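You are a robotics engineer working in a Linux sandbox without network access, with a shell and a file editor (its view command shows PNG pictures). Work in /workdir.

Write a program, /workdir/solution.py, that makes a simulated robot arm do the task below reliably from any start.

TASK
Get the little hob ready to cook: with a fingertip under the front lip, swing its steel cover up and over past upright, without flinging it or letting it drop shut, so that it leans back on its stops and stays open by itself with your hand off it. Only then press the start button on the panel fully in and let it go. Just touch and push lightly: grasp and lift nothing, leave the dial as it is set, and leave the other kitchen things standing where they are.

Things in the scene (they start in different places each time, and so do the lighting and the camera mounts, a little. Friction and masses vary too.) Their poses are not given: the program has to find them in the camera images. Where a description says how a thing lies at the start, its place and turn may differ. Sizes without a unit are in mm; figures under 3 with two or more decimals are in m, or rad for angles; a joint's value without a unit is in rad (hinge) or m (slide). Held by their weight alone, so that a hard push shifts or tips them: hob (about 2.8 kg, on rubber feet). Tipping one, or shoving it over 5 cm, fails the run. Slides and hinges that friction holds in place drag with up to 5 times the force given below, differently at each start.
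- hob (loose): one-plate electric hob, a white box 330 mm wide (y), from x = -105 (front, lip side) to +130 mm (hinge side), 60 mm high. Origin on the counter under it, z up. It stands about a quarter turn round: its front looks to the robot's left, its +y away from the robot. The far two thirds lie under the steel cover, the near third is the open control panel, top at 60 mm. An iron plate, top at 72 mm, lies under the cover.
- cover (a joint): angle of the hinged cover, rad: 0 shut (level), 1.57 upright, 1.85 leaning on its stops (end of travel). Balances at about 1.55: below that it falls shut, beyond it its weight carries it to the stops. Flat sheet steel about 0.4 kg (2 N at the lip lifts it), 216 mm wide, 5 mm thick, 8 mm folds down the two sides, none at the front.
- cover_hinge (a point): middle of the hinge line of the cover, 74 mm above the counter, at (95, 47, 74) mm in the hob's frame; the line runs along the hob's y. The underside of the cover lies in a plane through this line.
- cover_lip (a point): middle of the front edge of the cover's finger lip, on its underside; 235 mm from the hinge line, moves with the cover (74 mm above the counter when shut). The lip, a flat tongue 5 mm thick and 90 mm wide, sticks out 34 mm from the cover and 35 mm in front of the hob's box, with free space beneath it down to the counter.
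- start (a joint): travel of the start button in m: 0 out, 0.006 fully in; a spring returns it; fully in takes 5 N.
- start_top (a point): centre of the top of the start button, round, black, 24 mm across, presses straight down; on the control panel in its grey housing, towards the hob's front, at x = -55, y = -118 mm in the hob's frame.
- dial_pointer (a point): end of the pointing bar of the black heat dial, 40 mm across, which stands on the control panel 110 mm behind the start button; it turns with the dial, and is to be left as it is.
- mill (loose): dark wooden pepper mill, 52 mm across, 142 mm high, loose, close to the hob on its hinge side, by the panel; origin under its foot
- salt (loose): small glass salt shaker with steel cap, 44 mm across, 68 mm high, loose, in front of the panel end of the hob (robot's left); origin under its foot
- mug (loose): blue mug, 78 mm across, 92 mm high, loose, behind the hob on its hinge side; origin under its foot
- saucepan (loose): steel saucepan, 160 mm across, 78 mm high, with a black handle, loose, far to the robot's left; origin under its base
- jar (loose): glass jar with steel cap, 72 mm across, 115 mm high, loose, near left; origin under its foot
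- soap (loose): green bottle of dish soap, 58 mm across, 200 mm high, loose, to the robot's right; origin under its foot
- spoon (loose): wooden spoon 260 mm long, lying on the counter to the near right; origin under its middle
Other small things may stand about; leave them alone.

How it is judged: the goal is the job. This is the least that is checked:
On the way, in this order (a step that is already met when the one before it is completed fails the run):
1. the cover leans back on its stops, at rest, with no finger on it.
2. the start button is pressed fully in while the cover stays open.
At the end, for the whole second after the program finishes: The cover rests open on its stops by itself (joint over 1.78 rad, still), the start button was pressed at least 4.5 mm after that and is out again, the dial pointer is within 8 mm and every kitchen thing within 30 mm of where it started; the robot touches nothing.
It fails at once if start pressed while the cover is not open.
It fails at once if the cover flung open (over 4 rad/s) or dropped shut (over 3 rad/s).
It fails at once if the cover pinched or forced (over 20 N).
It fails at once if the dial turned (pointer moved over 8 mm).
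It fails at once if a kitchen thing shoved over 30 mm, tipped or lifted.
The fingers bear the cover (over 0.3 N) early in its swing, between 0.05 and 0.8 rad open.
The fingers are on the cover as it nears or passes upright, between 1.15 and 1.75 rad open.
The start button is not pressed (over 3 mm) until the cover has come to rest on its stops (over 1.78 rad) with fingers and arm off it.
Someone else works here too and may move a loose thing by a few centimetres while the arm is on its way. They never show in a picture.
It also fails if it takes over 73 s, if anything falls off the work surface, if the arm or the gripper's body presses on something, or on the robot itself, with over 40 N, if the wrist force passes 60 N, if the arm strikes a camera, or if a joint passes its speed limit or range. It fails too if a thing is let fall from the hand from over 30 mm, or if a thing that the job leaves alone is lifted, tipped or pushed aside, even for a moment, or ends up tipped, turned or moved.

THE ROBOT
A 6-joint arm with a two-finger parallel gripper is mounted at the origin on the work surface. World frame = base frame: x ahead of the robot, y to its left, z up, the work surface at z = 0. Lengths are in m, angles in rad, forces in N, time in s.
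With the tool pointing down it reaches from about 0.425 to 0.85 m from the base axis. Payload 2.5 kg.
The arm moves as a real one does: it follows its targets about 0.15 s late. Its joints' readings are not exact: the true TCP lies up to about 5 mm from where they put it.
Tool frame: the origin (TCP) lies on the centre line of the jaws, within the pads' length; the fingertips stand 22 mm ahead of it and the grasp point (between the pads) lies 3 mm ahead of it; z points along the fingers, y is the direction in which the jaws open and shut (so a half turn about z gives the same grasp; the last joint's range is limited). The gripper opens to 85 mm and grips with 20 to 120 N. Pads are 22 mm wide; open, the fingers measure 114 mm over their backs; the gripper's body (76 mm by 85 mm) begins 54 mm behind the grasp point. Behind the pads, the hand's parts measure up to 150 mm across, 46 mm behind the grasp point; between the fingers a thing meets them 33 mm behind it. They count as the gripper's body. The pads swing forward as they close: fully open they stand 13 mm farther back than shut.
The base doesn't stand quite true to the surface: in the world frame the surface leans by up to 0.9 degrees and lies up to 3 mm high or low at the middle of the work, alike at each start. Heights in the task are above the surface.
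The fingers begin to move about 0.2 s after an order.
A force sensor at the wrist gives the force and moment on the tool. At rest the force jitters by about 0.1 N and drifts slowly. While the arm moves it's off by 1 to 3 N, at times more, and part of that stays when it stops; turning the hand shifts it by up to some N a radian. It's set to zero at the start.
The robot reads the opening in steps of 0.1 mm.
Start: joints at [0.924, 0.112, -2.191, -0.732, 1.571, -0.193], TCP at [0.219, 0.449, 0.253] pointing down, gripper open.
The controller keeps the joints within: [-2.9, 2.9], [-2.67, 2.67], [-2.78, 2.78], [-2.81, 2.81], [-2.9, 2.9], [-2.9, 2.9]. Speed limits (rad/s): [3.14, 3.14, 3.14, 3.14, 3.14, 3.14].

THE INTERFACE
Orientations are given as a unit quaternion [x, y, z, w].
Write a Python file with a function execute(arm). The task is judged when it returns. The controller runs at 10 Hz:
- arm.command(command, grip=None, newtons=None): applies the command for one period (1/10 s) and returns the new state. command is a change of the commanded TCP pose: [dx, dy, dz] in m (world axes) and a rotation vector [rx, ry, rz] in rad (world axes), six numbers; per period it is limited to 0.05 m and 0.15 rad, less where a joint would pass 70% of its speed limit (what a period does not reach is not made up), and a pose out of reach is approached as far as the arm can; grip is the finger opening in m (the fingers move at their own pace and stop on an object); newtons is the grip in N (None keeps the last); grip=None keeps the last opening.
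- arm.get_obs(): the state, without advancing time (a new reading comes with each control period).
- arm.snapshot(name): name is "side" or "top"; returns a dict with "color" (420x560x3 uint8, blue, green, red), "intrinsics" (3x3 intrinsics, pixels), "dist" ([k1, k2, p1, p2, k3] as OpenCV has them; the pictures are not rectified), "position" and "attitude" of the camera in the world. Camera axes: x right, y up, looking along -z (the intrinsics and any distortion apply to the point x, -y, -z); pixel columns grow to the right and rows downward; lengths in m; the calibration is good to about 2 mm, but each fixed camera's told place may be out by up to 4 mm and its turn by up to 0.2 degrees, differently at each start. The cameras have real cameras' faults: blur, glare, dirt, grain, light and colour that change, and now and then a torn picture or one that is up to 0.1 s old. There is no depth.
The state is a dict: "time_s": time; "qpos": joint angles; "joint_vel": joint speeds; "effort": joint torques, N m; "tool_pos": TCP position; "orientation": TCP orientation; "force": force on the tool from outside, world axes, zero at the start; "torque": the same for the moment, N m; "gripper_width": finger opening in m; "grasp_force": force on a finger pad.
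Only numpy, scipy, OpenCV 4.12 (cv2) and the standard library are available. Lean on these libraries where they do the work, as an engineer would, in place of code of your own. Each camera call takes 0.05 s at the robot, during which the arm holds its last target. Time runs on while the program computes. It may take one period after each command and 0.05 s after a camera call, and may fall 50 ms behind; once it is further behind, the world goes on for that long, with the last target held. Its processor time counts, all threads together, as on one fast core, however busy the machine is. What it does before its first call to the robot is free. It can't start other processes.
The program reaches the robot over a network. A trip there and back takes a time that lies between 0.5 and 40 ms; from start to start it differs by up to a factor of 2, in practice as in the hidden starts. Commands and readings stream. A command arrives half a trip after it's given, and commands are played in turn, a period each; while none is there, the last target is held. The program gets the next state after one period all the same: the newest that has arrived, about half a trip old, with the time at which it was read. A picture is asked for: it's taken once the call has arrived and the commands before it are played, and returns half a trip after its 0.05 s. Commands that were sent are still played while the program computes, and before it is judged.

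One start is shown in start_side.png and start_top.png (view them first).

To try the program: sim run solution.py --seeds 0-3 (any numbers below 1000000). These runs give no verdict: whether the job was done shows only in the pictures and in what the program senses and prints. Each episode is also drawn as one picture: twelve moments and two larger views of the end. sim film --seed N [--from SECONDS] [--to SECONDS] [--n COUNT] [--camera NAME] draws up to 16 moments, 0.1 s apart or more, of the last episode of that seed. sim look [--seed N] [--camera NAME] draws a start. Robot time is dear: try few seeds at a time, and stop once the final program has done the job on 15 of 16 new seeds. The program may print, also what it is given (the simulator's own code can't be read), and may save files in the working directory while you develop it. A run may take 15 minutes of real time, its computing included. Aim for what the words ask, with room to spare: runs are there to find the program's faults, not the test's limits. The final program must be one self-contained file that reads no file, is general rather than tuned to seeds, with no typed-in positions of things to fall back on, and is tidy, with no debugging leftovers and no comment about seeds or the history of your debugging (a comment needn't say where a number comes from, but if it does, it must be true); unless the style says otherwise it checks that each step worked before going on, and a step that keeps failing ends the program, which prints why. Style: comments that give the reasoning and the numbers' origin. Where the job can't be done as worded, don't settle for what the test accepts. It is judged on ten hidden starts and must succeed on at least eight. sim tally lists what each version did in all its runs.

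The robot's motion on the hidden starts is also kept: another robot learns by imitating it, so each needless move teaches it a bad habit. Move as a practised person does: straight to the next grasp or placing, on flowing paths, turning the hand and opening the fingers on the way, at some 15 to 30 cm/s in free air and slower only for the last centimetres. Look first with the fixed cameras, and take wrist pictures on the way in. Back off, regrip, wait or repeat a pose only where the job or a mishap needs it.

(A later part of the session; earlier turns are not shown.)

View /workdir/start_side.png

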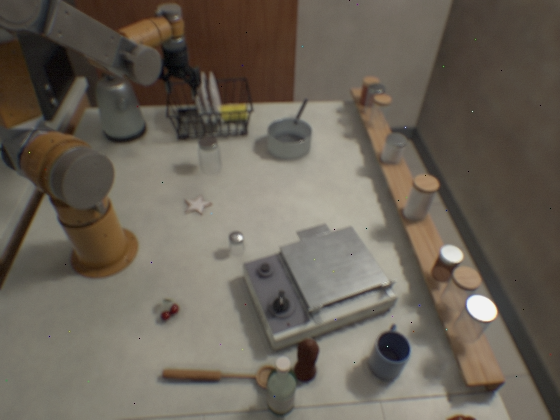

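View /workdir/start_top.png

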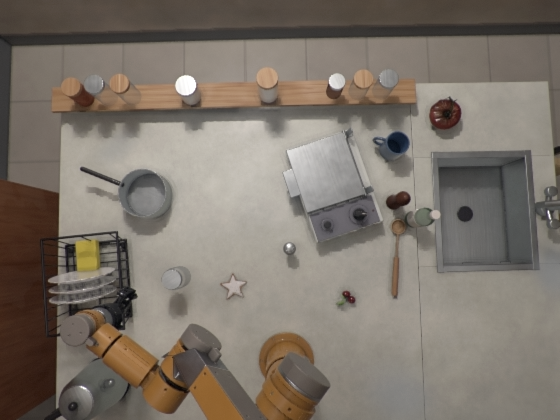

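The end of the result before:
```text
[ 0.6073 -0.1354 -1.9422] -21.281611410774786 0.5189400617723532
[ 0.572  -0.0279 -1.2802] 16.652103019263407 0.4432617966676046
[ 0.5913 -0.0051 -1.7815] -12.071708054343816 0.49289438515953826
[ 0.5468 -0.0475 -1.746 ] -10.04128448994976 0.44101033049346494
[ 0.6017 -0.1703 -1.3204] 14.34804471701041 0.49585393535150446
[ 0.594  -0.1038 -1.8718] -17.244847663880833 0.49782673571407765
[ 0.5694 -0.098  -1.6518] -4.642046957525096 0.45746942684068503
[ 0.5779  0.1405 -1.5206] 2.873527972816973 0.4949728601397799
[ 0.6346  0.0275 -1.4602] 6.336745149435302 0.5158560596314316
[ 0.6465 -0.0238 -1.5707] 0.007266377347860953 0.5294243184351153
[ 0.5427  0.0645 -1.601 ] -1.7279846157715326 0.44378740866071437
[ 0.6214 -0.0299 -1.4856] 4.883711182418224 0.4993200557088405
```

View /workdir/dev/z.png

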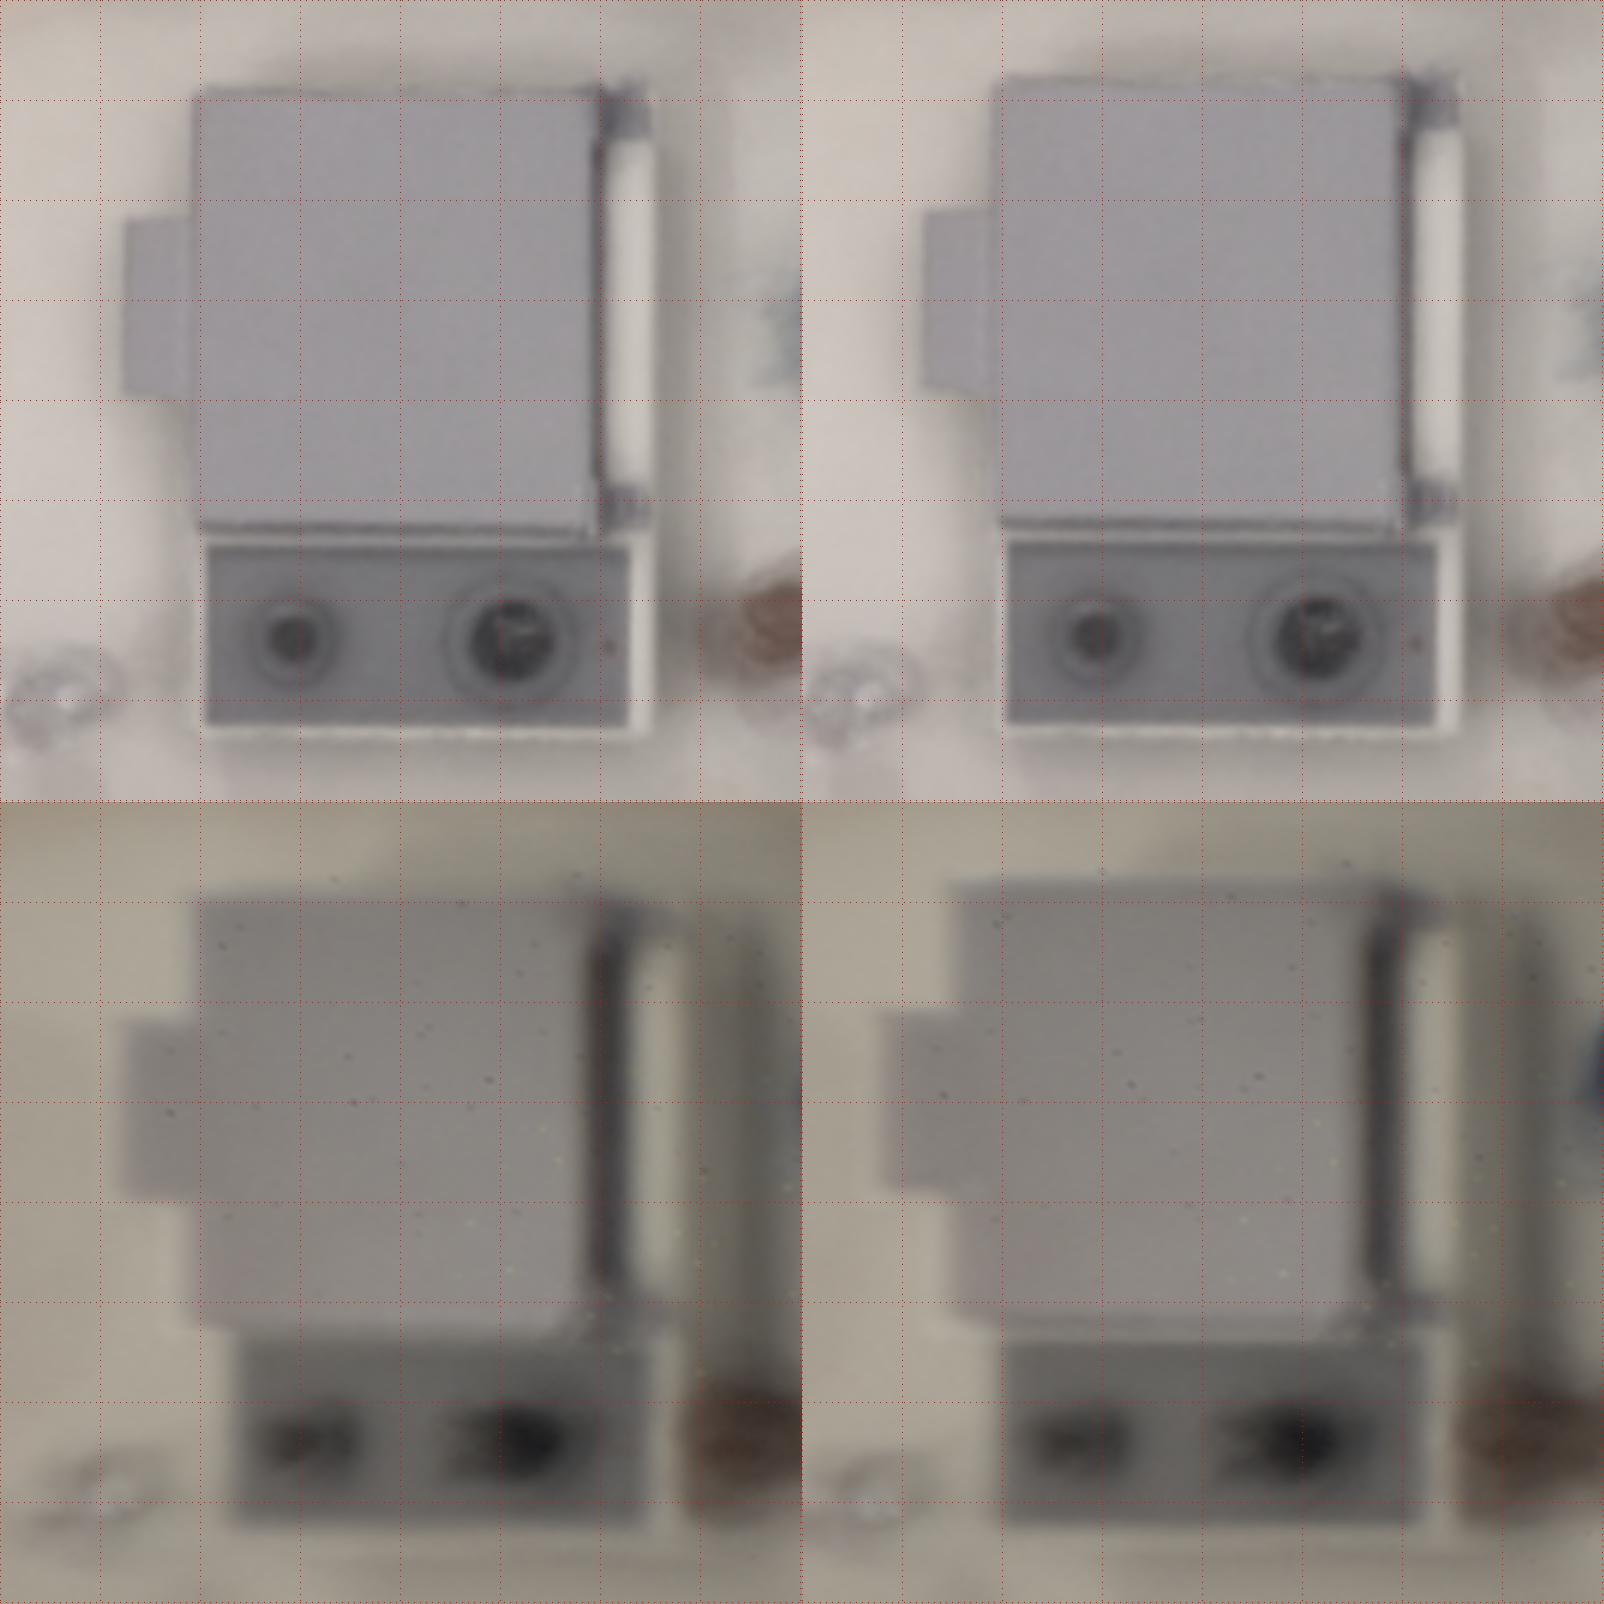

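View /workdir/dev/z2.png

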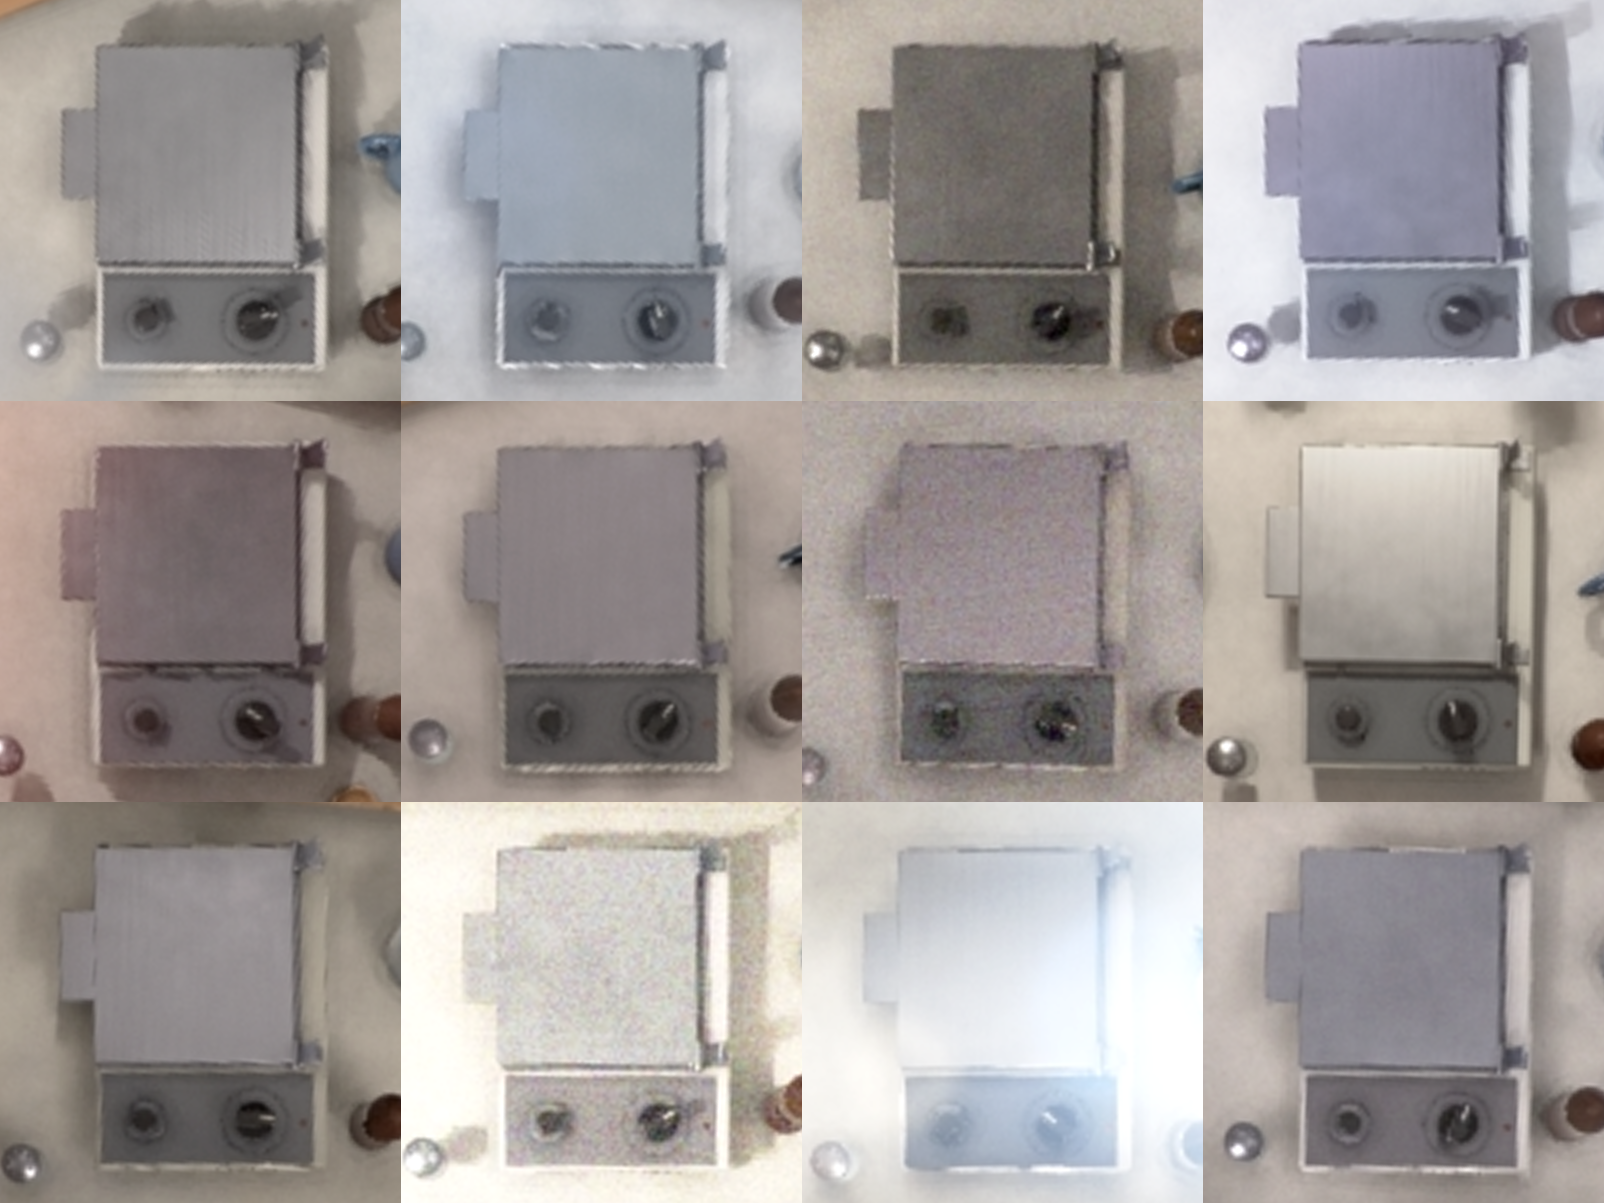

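```bash
cd /workdir; time (for s in $(seq 20 49); do sim look --seed $s --camera top; done) | tail -3; ls pics | head -40
```

```text
picture: /workdir/pics/look_28.png
picture: /workdir/pics/look_29.png
picture: /workdir/pics/look_30.png
look_1.png
look_10.png
look_11.png
look_12.png
look_13.png
look_14.png
look_15.png
look_16.png
look_17.png
look_18.png
look_19.png
look_2.png
look_20.png
look_21.png
look_22.png
look_23.png
look_24.png
look_25.png
look_26.png
look_27.png
look_28.png
look_29.png
look_3.png
look_30.png
look_4.png
look_5.png
look_6.png
look_7.png
look_8.png
look_9.png

real	3m56.706s
user	0m1.096s
sys	0m0.693s
```

```bash
cd /workdir; python3 -c "
import cv2,numpy as np
ims=[cv2.imread(f'pics/look_{i}.png') for i in range(1,31)];print(ims[0].shape)
ims=[cv2.putText(x[70:310,70:450].copy(),str(i+20),(5,20),0,.7,(0,0,255),2) for i,x in enumerate(ims)]
cv2.imwrite('dev/z.png',np.vstack([np.hstack(ims[i:i+5]) for i in range(0,30,5)]))"
```

View /workdir/dev/z.png

```text
(420, 560, 3)
```

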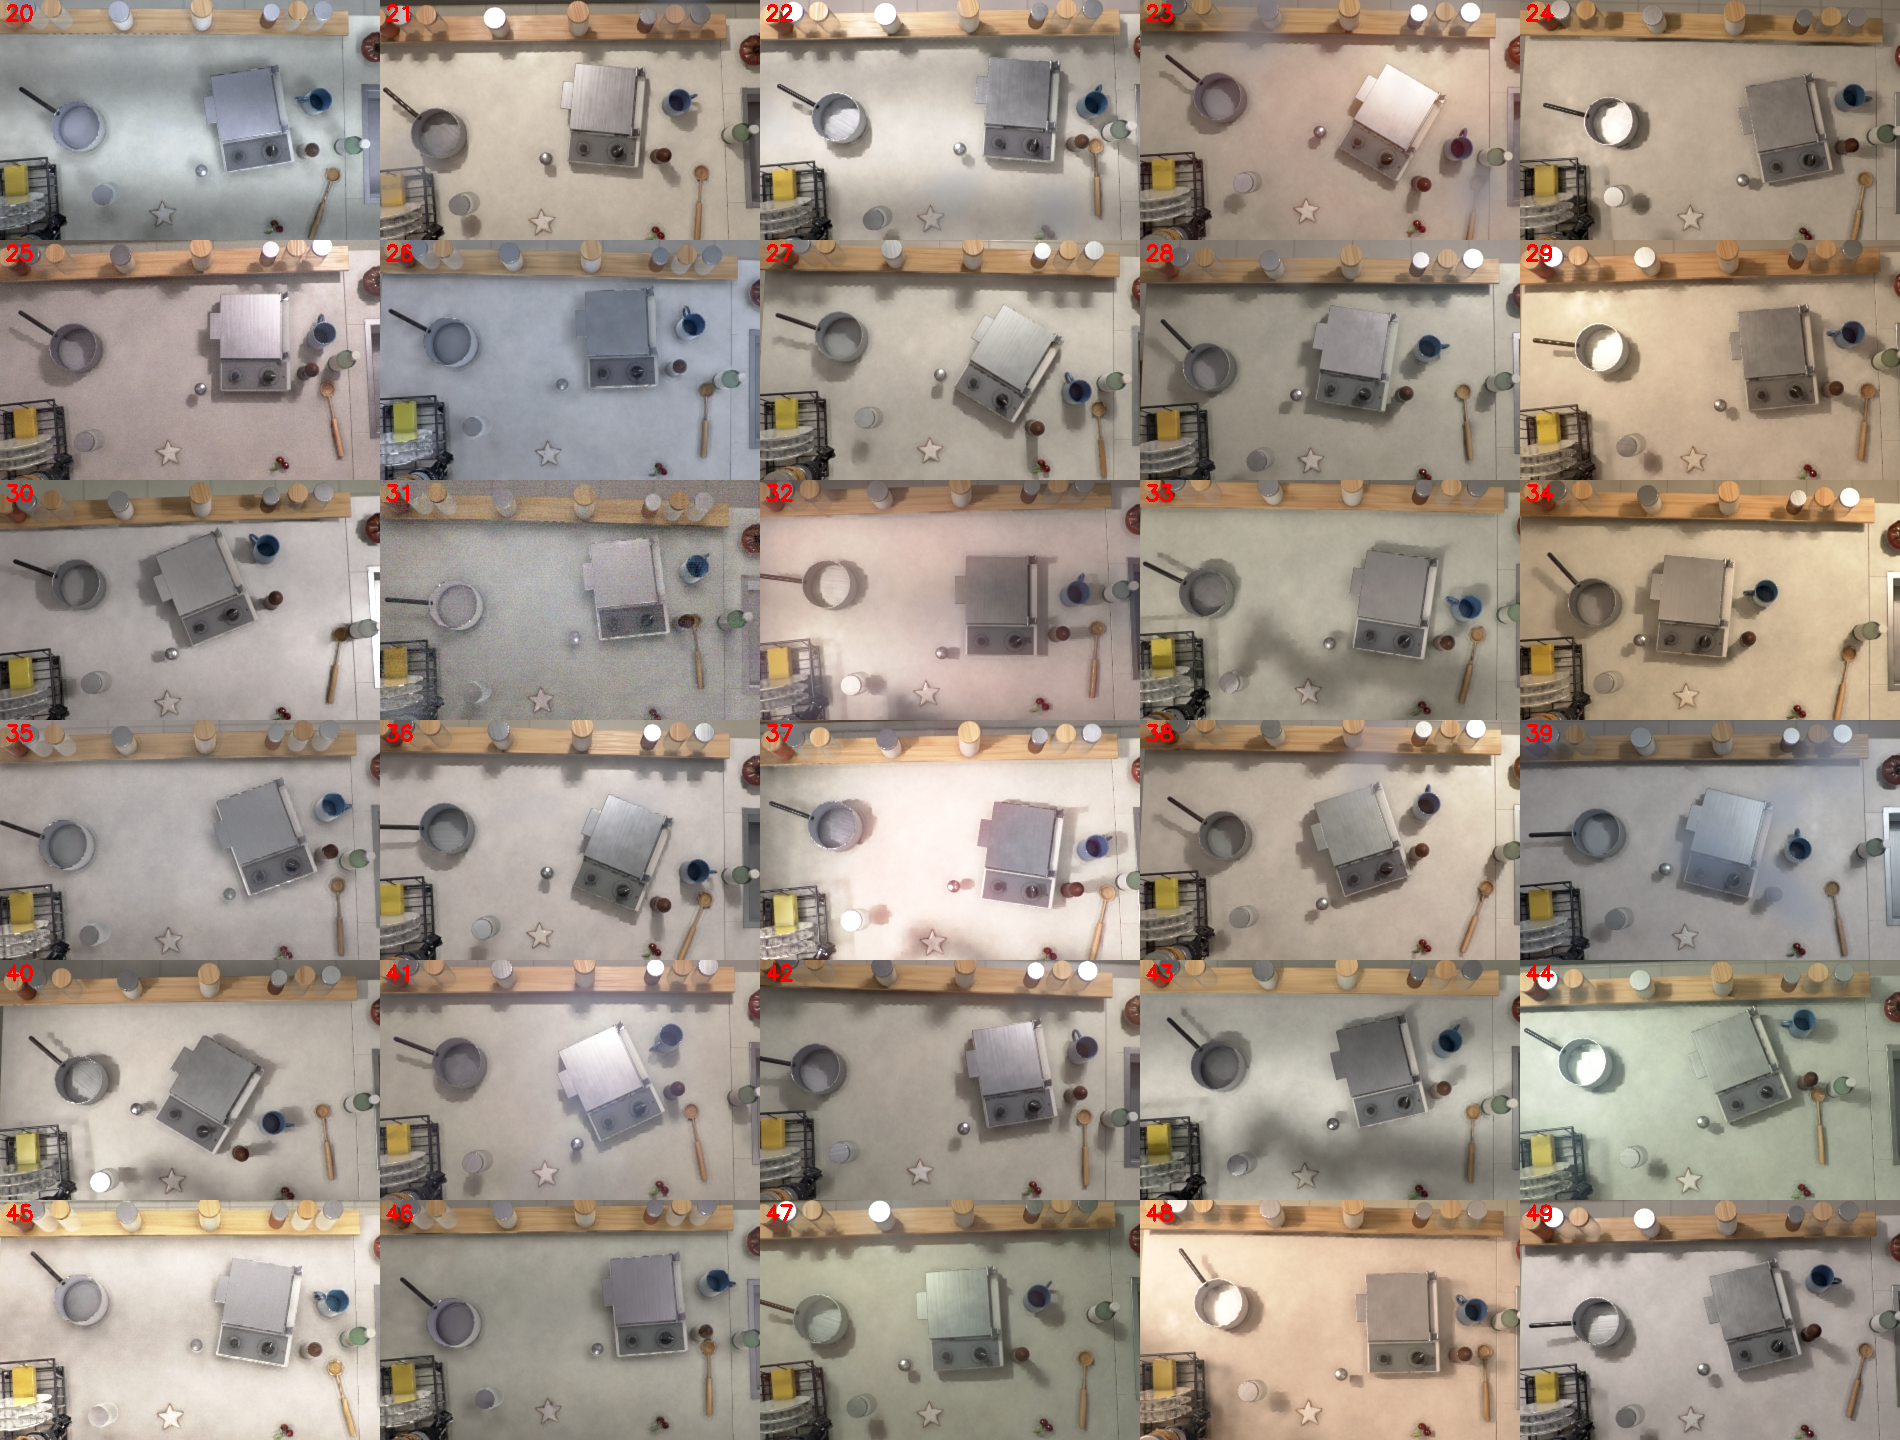

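```bash
cd /workdir; cat > dev/vis.py <<'E'
import cv2
import numpy as np
from scipy.optimize import least_squares
from scipy.spatial.transform import Rotation

MM = 1e-3
HINGE = np.array([95, 47, 74]) * MM
STOPS = 1.85

def outline(corners, z):
    p = np.array([(x, y, z) for x, y in corners]) * MM
    return np.stack([p[:-1], p[1:]], axis=1)

PANEL = outline([(-100, -161), (115, -161), (115, -72), (-100, -72), (-100, -161)], 60)
COVER = outline([(90, 155), (-106, 155), (-106, 92), (-140, 92), (-140, 2), (-106, 2), (-106, -61), (90, -61)], 79)

def swung(points, angle):
    turn = Rotation.from_euler("y", angle).as_matrix()
    return (points - HINGE) @ turn.T + HINGE

def to_world(pose, points):
    return points @ Rotation.from_euler("z", pose[3]).as_matrix().T + pose[:3]

class Edges:
    def __init__(self, cover_angle=None):
        self.lines = PANEL if cover_angle is None else np.concatenate([PANEL, swung(COVER, cover_angle)])
        pieces, on_panel = [], []
        for i, (a, b) in enumerate(self.lines):
            n = max(1, round(np.linalg.norm(b - a) / 0.03))
            t = np.linspace(0, 1, 8 * n + 4)[2:-2].reshape(n, 8, 1)
            pieces.append(a + t * (b - a))
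            on_panel += [i < len(PANEL)] * n
        self.pieces, self.on_panel = np.concatenate(pieces), np.array(on_panel)

class View:
    def __init__(self, shots):
        shot = shots[0]
        K = shot["intrinsics"]
        grey = np.median([cv2.cvtColor(s["color"], cv2.COLOR_BGR2GRAY) for s in shots], axis=0).astype(np.float32)
        self.image = np.log(cv2.GaussianBlur(cv2.undistort(grey, K, shot["dist"]), (0, 0), 0.6) + 10)
        turn = np.diag([1, -1, -1]) @ Rotation.from_quat(shot["attitude"]).as_matrix().T
        self.matrix = K @ np.c_[turn, -turn @ shot["position"]]

    def project(self, points):
        h = points @ self.matrix[:, :3].T + self.matrix[:, 3]
        return h[..., :2] / h[..., 2:]

    def find_edges(self, edges, pose, shift, reach):
        px = self.project(to_world(pose, edges.pieces)) + shift
        along = px[:, -1] - px[:, 0]
        normal = np.c_[-along[:, 1], along[:, 0]] / np.linalg.norm(along, axis=1)[:, None]
        steps = np.arange(-reach - 0.75, reach + 0.8, 0.25)
        grid = (px[:, :, None] + steps[:, None] * normal[:, None, None]).astype(np.float32)
        profile = cv2.remap(self.image, grid.reshape(len(px), -1, 2), None, cv2.INTER_CUBIC).reshape(grid.shape[:3]).mean(axis=1)
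        slope = profile[:, 6:] - profile[:, :-6]
        slope = np.where(edges.on_panel[:, None], slope, np.abs(slope))
        offset = steps[3:-3][slope.argmax(axis=1)]
        found = (slope.max(axis=1) > 0.02) & (np.abs(offset) < reach)
        return px.mean(axis=1) + offset[:, None] * normal, normal, offset, found

def search(views, edges, centre, span, yaws):
    cell = 0.004
    free, rim = round(span / cell), 45
    size = 2 * (free + rim) + 1
    best = (-1, None)
    for yaw in yaws:
        frame = np.array([*centre, yaw])
        votes = np.zeros((2 * free + 1,) * 2, np.float32)
        for view in views:
            slopes = {}
            for i, (a, b) in enumerate(edges.lines):
                if a[2] not in slopes:
                    corner = to_world(frame, np.array([-(free + rim) * cell, -(free + rim) * cell, a[2]]))
                    axes = Rotation.from_euler("z", yaw).as_matrix()[:, :2] * cell
                    H = view.matrix @ np.vstack([np.c_[axes, corner], [0, 0, 1]])
                    flat = cv2.warpPerspective(view.image, H, (size, size), flags=cv2.INTER_LINEAR | cv2.WARP_INVERSE_MAP, borderMode=cv2.BORDER_REPLICATE)
                    slopes[a[2]] = [cv2.Sobel(flat, -1, 1, 0, scale=0.25), cv2.Sobel(flat, -1, 0, 1, scale=0.25)]
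                dx, dy = np.round((b - a)[:2] / cell).astype(int)
                across = slopes[a[2]][0] * np.sign(dy).item() if dy else slopes[a[2]][1] * -np.sign(dx).item()
                mean = cv2.blur(across, (max(abs(dx), 1), max(abs(dy), 1)))
                u, v = np.round((a + b)[:2] / 2 / cell).astype(int) + rim
                mean = mean[v:v + 2 * free + 1, u:u + 2 * free + 1]
                votes += np.sqrt(np.clip(mean if i < len(PANEL) else np.abs(mean), 0, 0.2)) * abs(dx + dy) ** 0.5
        _, top, _, (u, v) = cv2.minMaxLoc(votes)
        if top > best[0]:
            best = (top, np.append(to_world(frame, np.array([u - free, v - free, 0]) * cell), yaw))
    return best[1]

def fit(views, edges, pose, shifts, free_cameras):
    mids = edges.pieces.mean(axis=1)
    def unpack(v):
        if free_cameras:
            return v[:4], v[4:].reshape(-1, 2)
        return np.array([v[0], v[1], pose[2], v[2]]), shifts
    def residuals(v):
        p, s = unpack(v)
        world = to_world(p, mids)
        r = np.concatenate([((view.project(world) + shift - px) * normal).sum(axis=1)[found] for view, shift, (px, normal, _, found) in zip(views, s, seen)]) / 0.5
        return np.concatenate([r, 0.3*s.ravel() / 1.0, [0.3*p[2] / 0.003]])
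    v = np.concatenate([pose, np.ravel(shifts)]) if free_cameras else pose[[0, 1, 3]]
    for reach in (3.5, 2):
        p, s = unpack(v)
        seen = [view.find_edges(edges, p, shift, reach) for view, shift in zip(views, s)]
        v = least_squares(residuals, v, loss="cauchy", x_scale="jac", ftol=1e-4, max_nfev=15).x
    return unpack(v)

def support(view, edges, pose, shift):
    _, _, offset, found = view.find_edges(edges, pose, shift, 4)
    return found & (np.abs(offset) <= 1)
E
cat > dev/t1.py <<'E'
import sys;sys.path.insert(0,'dev')
from vis import *
import pickle,glob,time
cv2.setNumThreads(1);np.set_printoptions(precision=2,suppress=True,linewidth=200)
E=Edges(0);offs=[]
for f in sorted(glob.glob('dev/g_*.pkl')):
    d=pickle.load(open(f,'rb'));t0=time.time()
    V=[View(d[n][:1]) for n in('top','side')];t1=time.time()
    p=search(V,E,(.6,0,0),.3,np.radians(np.arange(-135,-44,3)));t2=time.time()
    q,s=fit(V,E,p,np.zeros((2,2)),True);t3=time.time()
    a=[fit([v],E,np.r_[q[:2],0,q[3]],np.zeros((1,2)),False)[0] for v in V]
    print(q*[1e3,1e3,1e3,57.3],(p-q)*[1e3,1e3,1e3,57.3],s.ravel(),np.array([support(v,E,q,k).mean() for v,k in zip(V,s)]),(a[0]-a[1])*[1e3,1e3,1e3,57.3],np.diff([t0,t1,t2,t3]))
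    offs.append([np.where(r[3],r[2],np.nan) for r in [v.find_edges(E,q,k,3) for v,k in zip(V,s)]])
m=np.nanmedian(offs,0);sd=np.nanstd(offs,0)
for i,c in enumerate(E.pieces.mean(1)):print((c*1e3).round(),m[:,i],sd[:,i])
E
python3 dev/t1.py
```

```text
[ 610.51 -134.59   -0.33 -111.21] [-7.83 -3.55  0.33  0.21] [ 0.58  1.2  -2.71  0.68] [0.86 0.77] [4.25 1.25 0.   0.92] [0.02 0.41 0.02]
[568.28 -16.81   1.73 -73.66] [  4.2  -19.55  -1.73  -1.35] [ 4.29 -1.27  3.54  6.34] [0.84 0.98] [ 0.66 -5.19  0.   -0.44] [0.02 0.38 0.03]
[ 587.71    3.91    0.67 -102.5 ] [ 0.55 -1.41 -0.67  0.49] [ 1.47 -0.97 -0.62 -0.93] [0.84 0.81] [ 4.82 -9.    0.   -0.04] [0.01 0.35 0.02]
[547.23 -82.85  -3.7  -99.5 ] [ 4.5  33.79  3.7   0.49] [-10.09  -0.59  -0.22  -9.05] [0.86 0.7 ] [-1.13  1.65  0.    1.91] [0.01 0.35 0.02]
[ 592.97 -164.64    0.17  -75.45] [ 6.98 -5.16 -0.17  0.44] [ 2.28 -2.74  3.7   0.6 ] [0.77 0.81] [ 0.12 -3.33  0.   -0.38] [0.01 0.33 0.02]
[ 609.2  -101.77    4.89 -106.85] [-13.47  -1.98  -4.89  -1.16] [ 1.18  4.92 -5.53  1.89] [0.86 0.84] [-0.6  -1.28  0.    0.98] [0.01 0.31 0.02]
[573.48 -92.36   5.59 -95.86] [-3.82 -5.   -5.59 -0.15] [ 2.34  1.41 -0.76  1.83] [0.79 0.79] [-2.14 -6.23  0.    0.06] [0.01 0.34 0.02]
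[581.2  166.69  -2.61 -87.91] [ -0.51 -27.51   2.61   0.9 ] [ 8.48  1.01 -0.08  4.63] [0.84 0.77] [ 2.09 -6.69  0.   -1.32] [0.01 0.33 0.02]
[639.41  34.75  -5.99 -83.76] [ -5.69 -11.1    5.99  -0.25] [ 2.39  0.95 -1.18  1.43] [0.84 0.91] [ 1.46  4.57  0.   -0.56] [0.01 0.34 0.02]
[639.81  -8.6   -8.   -89.6 ] [  4.19 -15.4    8.    -0.4 ] [ 5.05 -2.16  0.11  1.91] [0.74 0.74] [ 7.22 10.49  0.    0.55] [0.01 0.35 0.02]
[544.97  88.5   10.63 -91.76] [ -1.74 -25.44 -10.63  -1.24] [7.83 1.43 0.34 7.02] [0.74 0.86] [  -7157.62 -232764.01       0.       -35.58] [0.02 0.32 0.03]
[619.99  -6.95   3.81 -85.34] [ -0.73 -23.2   -3.81   1.34] [7.52 0.3  0.   5.24] [0.77 0.84] [-0.18 11.64  0.   -0.53] [0.01 0.32 0.02]
[ -80. -161.   60.] [0.   0.25] [0.43 0.45]
[ -51. -161.   60.] [0.   0.25] [0.16 0.48]
[ -22. -161.   60.] [0.   0.25] [0.15 0.23]
[   8. -161.   60.] [0.   0.25] [0.12 0.26]
[  37. -161.   60.] [0. 0.] [0.12 0.2 ]
[  66. -161.   60.] [0. 0.] [0.58 0.24]
[  95. -161.   60.] [0.12 0.25] [0.16 0.3 ]
[ 115. -143.   60.] [ 0.  -0.5] [0.2  0.45]
[ 115. -117.   60.] [ 0.  -0.5] [0.23 0.54]
[115. -90.  60.] [ 0.  -0.5] [0.3  0.49]
[ 95. -72.  60.] [0.5 0. ] [0.31 0.26]
[ 66. -72.  60.] [0.38 0.25] [0.23 0.21]
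[ 37. -72.  60.] [0.38 0.25] [0.19 0.53]
[  7. -72.  60.] [0.5  0.25] [0.22 0.31]
[-22. -72.  60.] [0.5  0.12] [0.17 0.39]
[-51. -72.  60.] [0.5 0. ] [0.17 0.27]
[-80. -72.  60.] [0.5 0. ] [0.18 0.17]
[-100.  -90.   60.] [-0.12  0.  ] [0.12 0.28]
[-100. -116.   60.] [-0.25  0.  ] [0.12 0.24]
[-100. -143.   60.] [-0.25  0.25] [0.18 0.74]
[ 72. 155.  79.] [-0.38  0.  ] [0.62 0.16]
[ 45. 155.  79.] [0.   0.25] [0.52 0.73]
[ 19. 155.  79.] [0. 0.] [0.47 0.83]
[ -8. 155.  79.] [0.   0.25] [0.49 0.66]
[-35. 155.  79.] [-0.25  0.  ] [0.56 0.6 ]
[-61. 155.  79.] [0. 0.] [0.37 0.6 ]
[-88. 155.  79.] [0.25 0.  ] [0.62 0.5 ]
[-106.  137.   79.] [ 0.   -0.25] [0.39 0.28]
[-106.  110.   79.] [ 0.25 -0.25] [0.44 0.25]
[-123.   92.   79.] [-0.25 -0.25] [0.47 0.55]
[-140.   74.   79.] [ 0.25 -0.25] [0.41 0.22]
[-140.   47.   79.] [ 0.12 -0.25] [0.41 0.33]
[-140.   20.   79.] [0.12 0.  ] [0.48 0.45]
[-123.    2.   79.] [ 0.25 -0.25] [0.54 0.39]
[-106.  -16.   79.] [0. 0.] [0.38 0.32]
[-106.  -43.   79.] [0.25 0.  ] [0.29 0.29]
[-88. -61.  79.] [0.62 0.75] [0.84 0.99]
[-61. -61.  79.] [0.5  0.25] [0.7  0.89]
[-35. -61.  79.] [0.25 0.12] [0.77 1.09]
[ -8. -61.  79.] [0.25 0.25] [0.78 0.77]
[ 19. -61.  79.] [0.12 0.38] [0.85 1.09]
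[ 45. -61.  79.] [0.12 0.25] [0.73 1.13]
[ 72. -61.  79.] [0.5 0. ] [0.67 1.32]
```

```bash
cd /workdir; python3 - <<'E'
s=open('dev/vis.py').read()
a=s.index('def fit(');b=s.index('def support')
s=s[:a]+'''def fit(views, edges, pose, shifts, free_cameras):
    mids = edges.pieces.mean(axis=1)
    def residuals(step):
        p, s = pose + step[:4], shifts + step[4:].reshape(-1, 2)
        world = to_world(p, mids)
        rows = [weight * ((view.project(world) + shift - px) * normal).sum(axis=1) for view, shift, (px, normal, weight) in zip(views, s, seen)]
        hold = np.append(s, p[2] / 0.003) if free_cameras else 30 * np.append(step[4:], step[2] / 0.003)
        return np.concatenate(rows + [hold, step[[0, 1, 3]] / 0.02])
    for reach in (4, 3, 2, 2):
        seen = []
        for view, shift in zip(views, shifts):
            px, normal, offset, found = view.find_edges(edges, pose, shift, reach)
            seen.append((px, normal, found / np.hypot(0.5, offset / reach * 2)))
        step = least_squares(residuals, np.zeros(4 + shifts.size), method="lm", ftol=1e-3).x
        pose, shifts = pose + step[:4], shifts + step[4:].reshape(-1, 2)
    return pose, shifts

'''+s[b:]
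s=s.replace("-72), (-100, -72)","-71), (-100, -71)")
open('dev/vis.py','w').write(s)
E
python3 dev/t1.py | head -12
```

```text
[ 604.45 -137.02    0.17 -111.26] [-1.77 -1.11 -0.17  0.25] [-0.16 -0.59 -0.78  0.04] [0.86 0.77] [ 4.3   1.03 -0.03  0.88] [0.02 0.33 0.02]
[574.92 -31.46  -3.43 -73.79] [-2.45 -4.9   3.43 -1.21] [0.01 0.73 0.62 1.84] [0.81 0.91] [-3.62 11.12  0.07  0.24] [0.01 0.35 0.02]
[ 587.8     3.18    1.18 -102.51] [ 0.46 -0.68 -1.18  0.5 ] [ 1.19 -0.79 -0.7  -0.91] [0.84 0.81] [ 4.16 -8.86 -0.01 -0.01] [0.01 0.34 0.01]
[549.97 -50.99  -0.28 -99.5 ] [1.76 1.94 0.28 0.49] [-0.33  0.17 -0.02 -0.41] [0.86 0.67] [-0.64 -0.76 -0.04  0.51] [0.01 0.34 0.02]
[ 601.44 -169.71    0.85  -75.53] [-1.5  -0.09 -0.85  0.52] [ 0.65 -0.17  0.13 -0.32] [0.77 0.81] [ 0.04 -4.31 -0.01  0.17] [0.01 0.36 0.02]
[ 594.07 -106.34    2.04 -106.76] [ 1.65  2.58 -2.04 -1.25] [-0.17  0.24 -0.23 -0.02] [0.86 0.81] [-0.09 -1.41 -0.01  0.14] [0.01 0.33 0.01]
[570.17 -98.44   2.78 -95.82] [-0.51  1.08 -2.78 -0.18] [ 0.47  0.39  0.19 -0.39] [0.81 0.79] [-2.12 -6.   -0.    0.16] [0.01 0.34 0.02]
[578.74 142.41  -3.1  -87.57] [ 1.95 -3.23  3.1   0.56] [ 0.83  0.07 -0.35 -0.02] [0.77 0.77] [ 1.05 -1.47  0.02 -0.49] [0.01 0.36 0.02]
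[636.14  28.25  -4.06 -83.72] [-2.43 -4.59  4.06 -0.28] [ 0.42 -0.01 -0.41  0.46] [0.81 0.86] [ 1.68  4.23  0.03 -0.2 ] [0.01 0.35 0.02]
[641.67 -20.98  -4.03 -89.62] [ 2.33 -3.02  4.03 -0.39] [ 1.29 -1.18 -1.07 -0.01] [0.74 0.7 ] [ 6.84 -1.96  0.01  0.58] [0.01 0.4  0.02]
[542.5   66.24   1.17 -91.71] [ 0.72 -3.18 -1.17 -1.3 ] [0.76 0.63 0.43 0.1 ] [0.74 0.79] [-3.55 -3.48  0.04 -0.07] [0.01 0.39 0.02]
[619.33 -26.26  -1.33 -85.25] [-0.07 -3.89  1.33  1.25] [ 1.6  -0.03 -0.37 -0.45] [0.81 0.77] [ 1.11 -6.34  0.04  0.21] [0.01 0.37 0.02]
```

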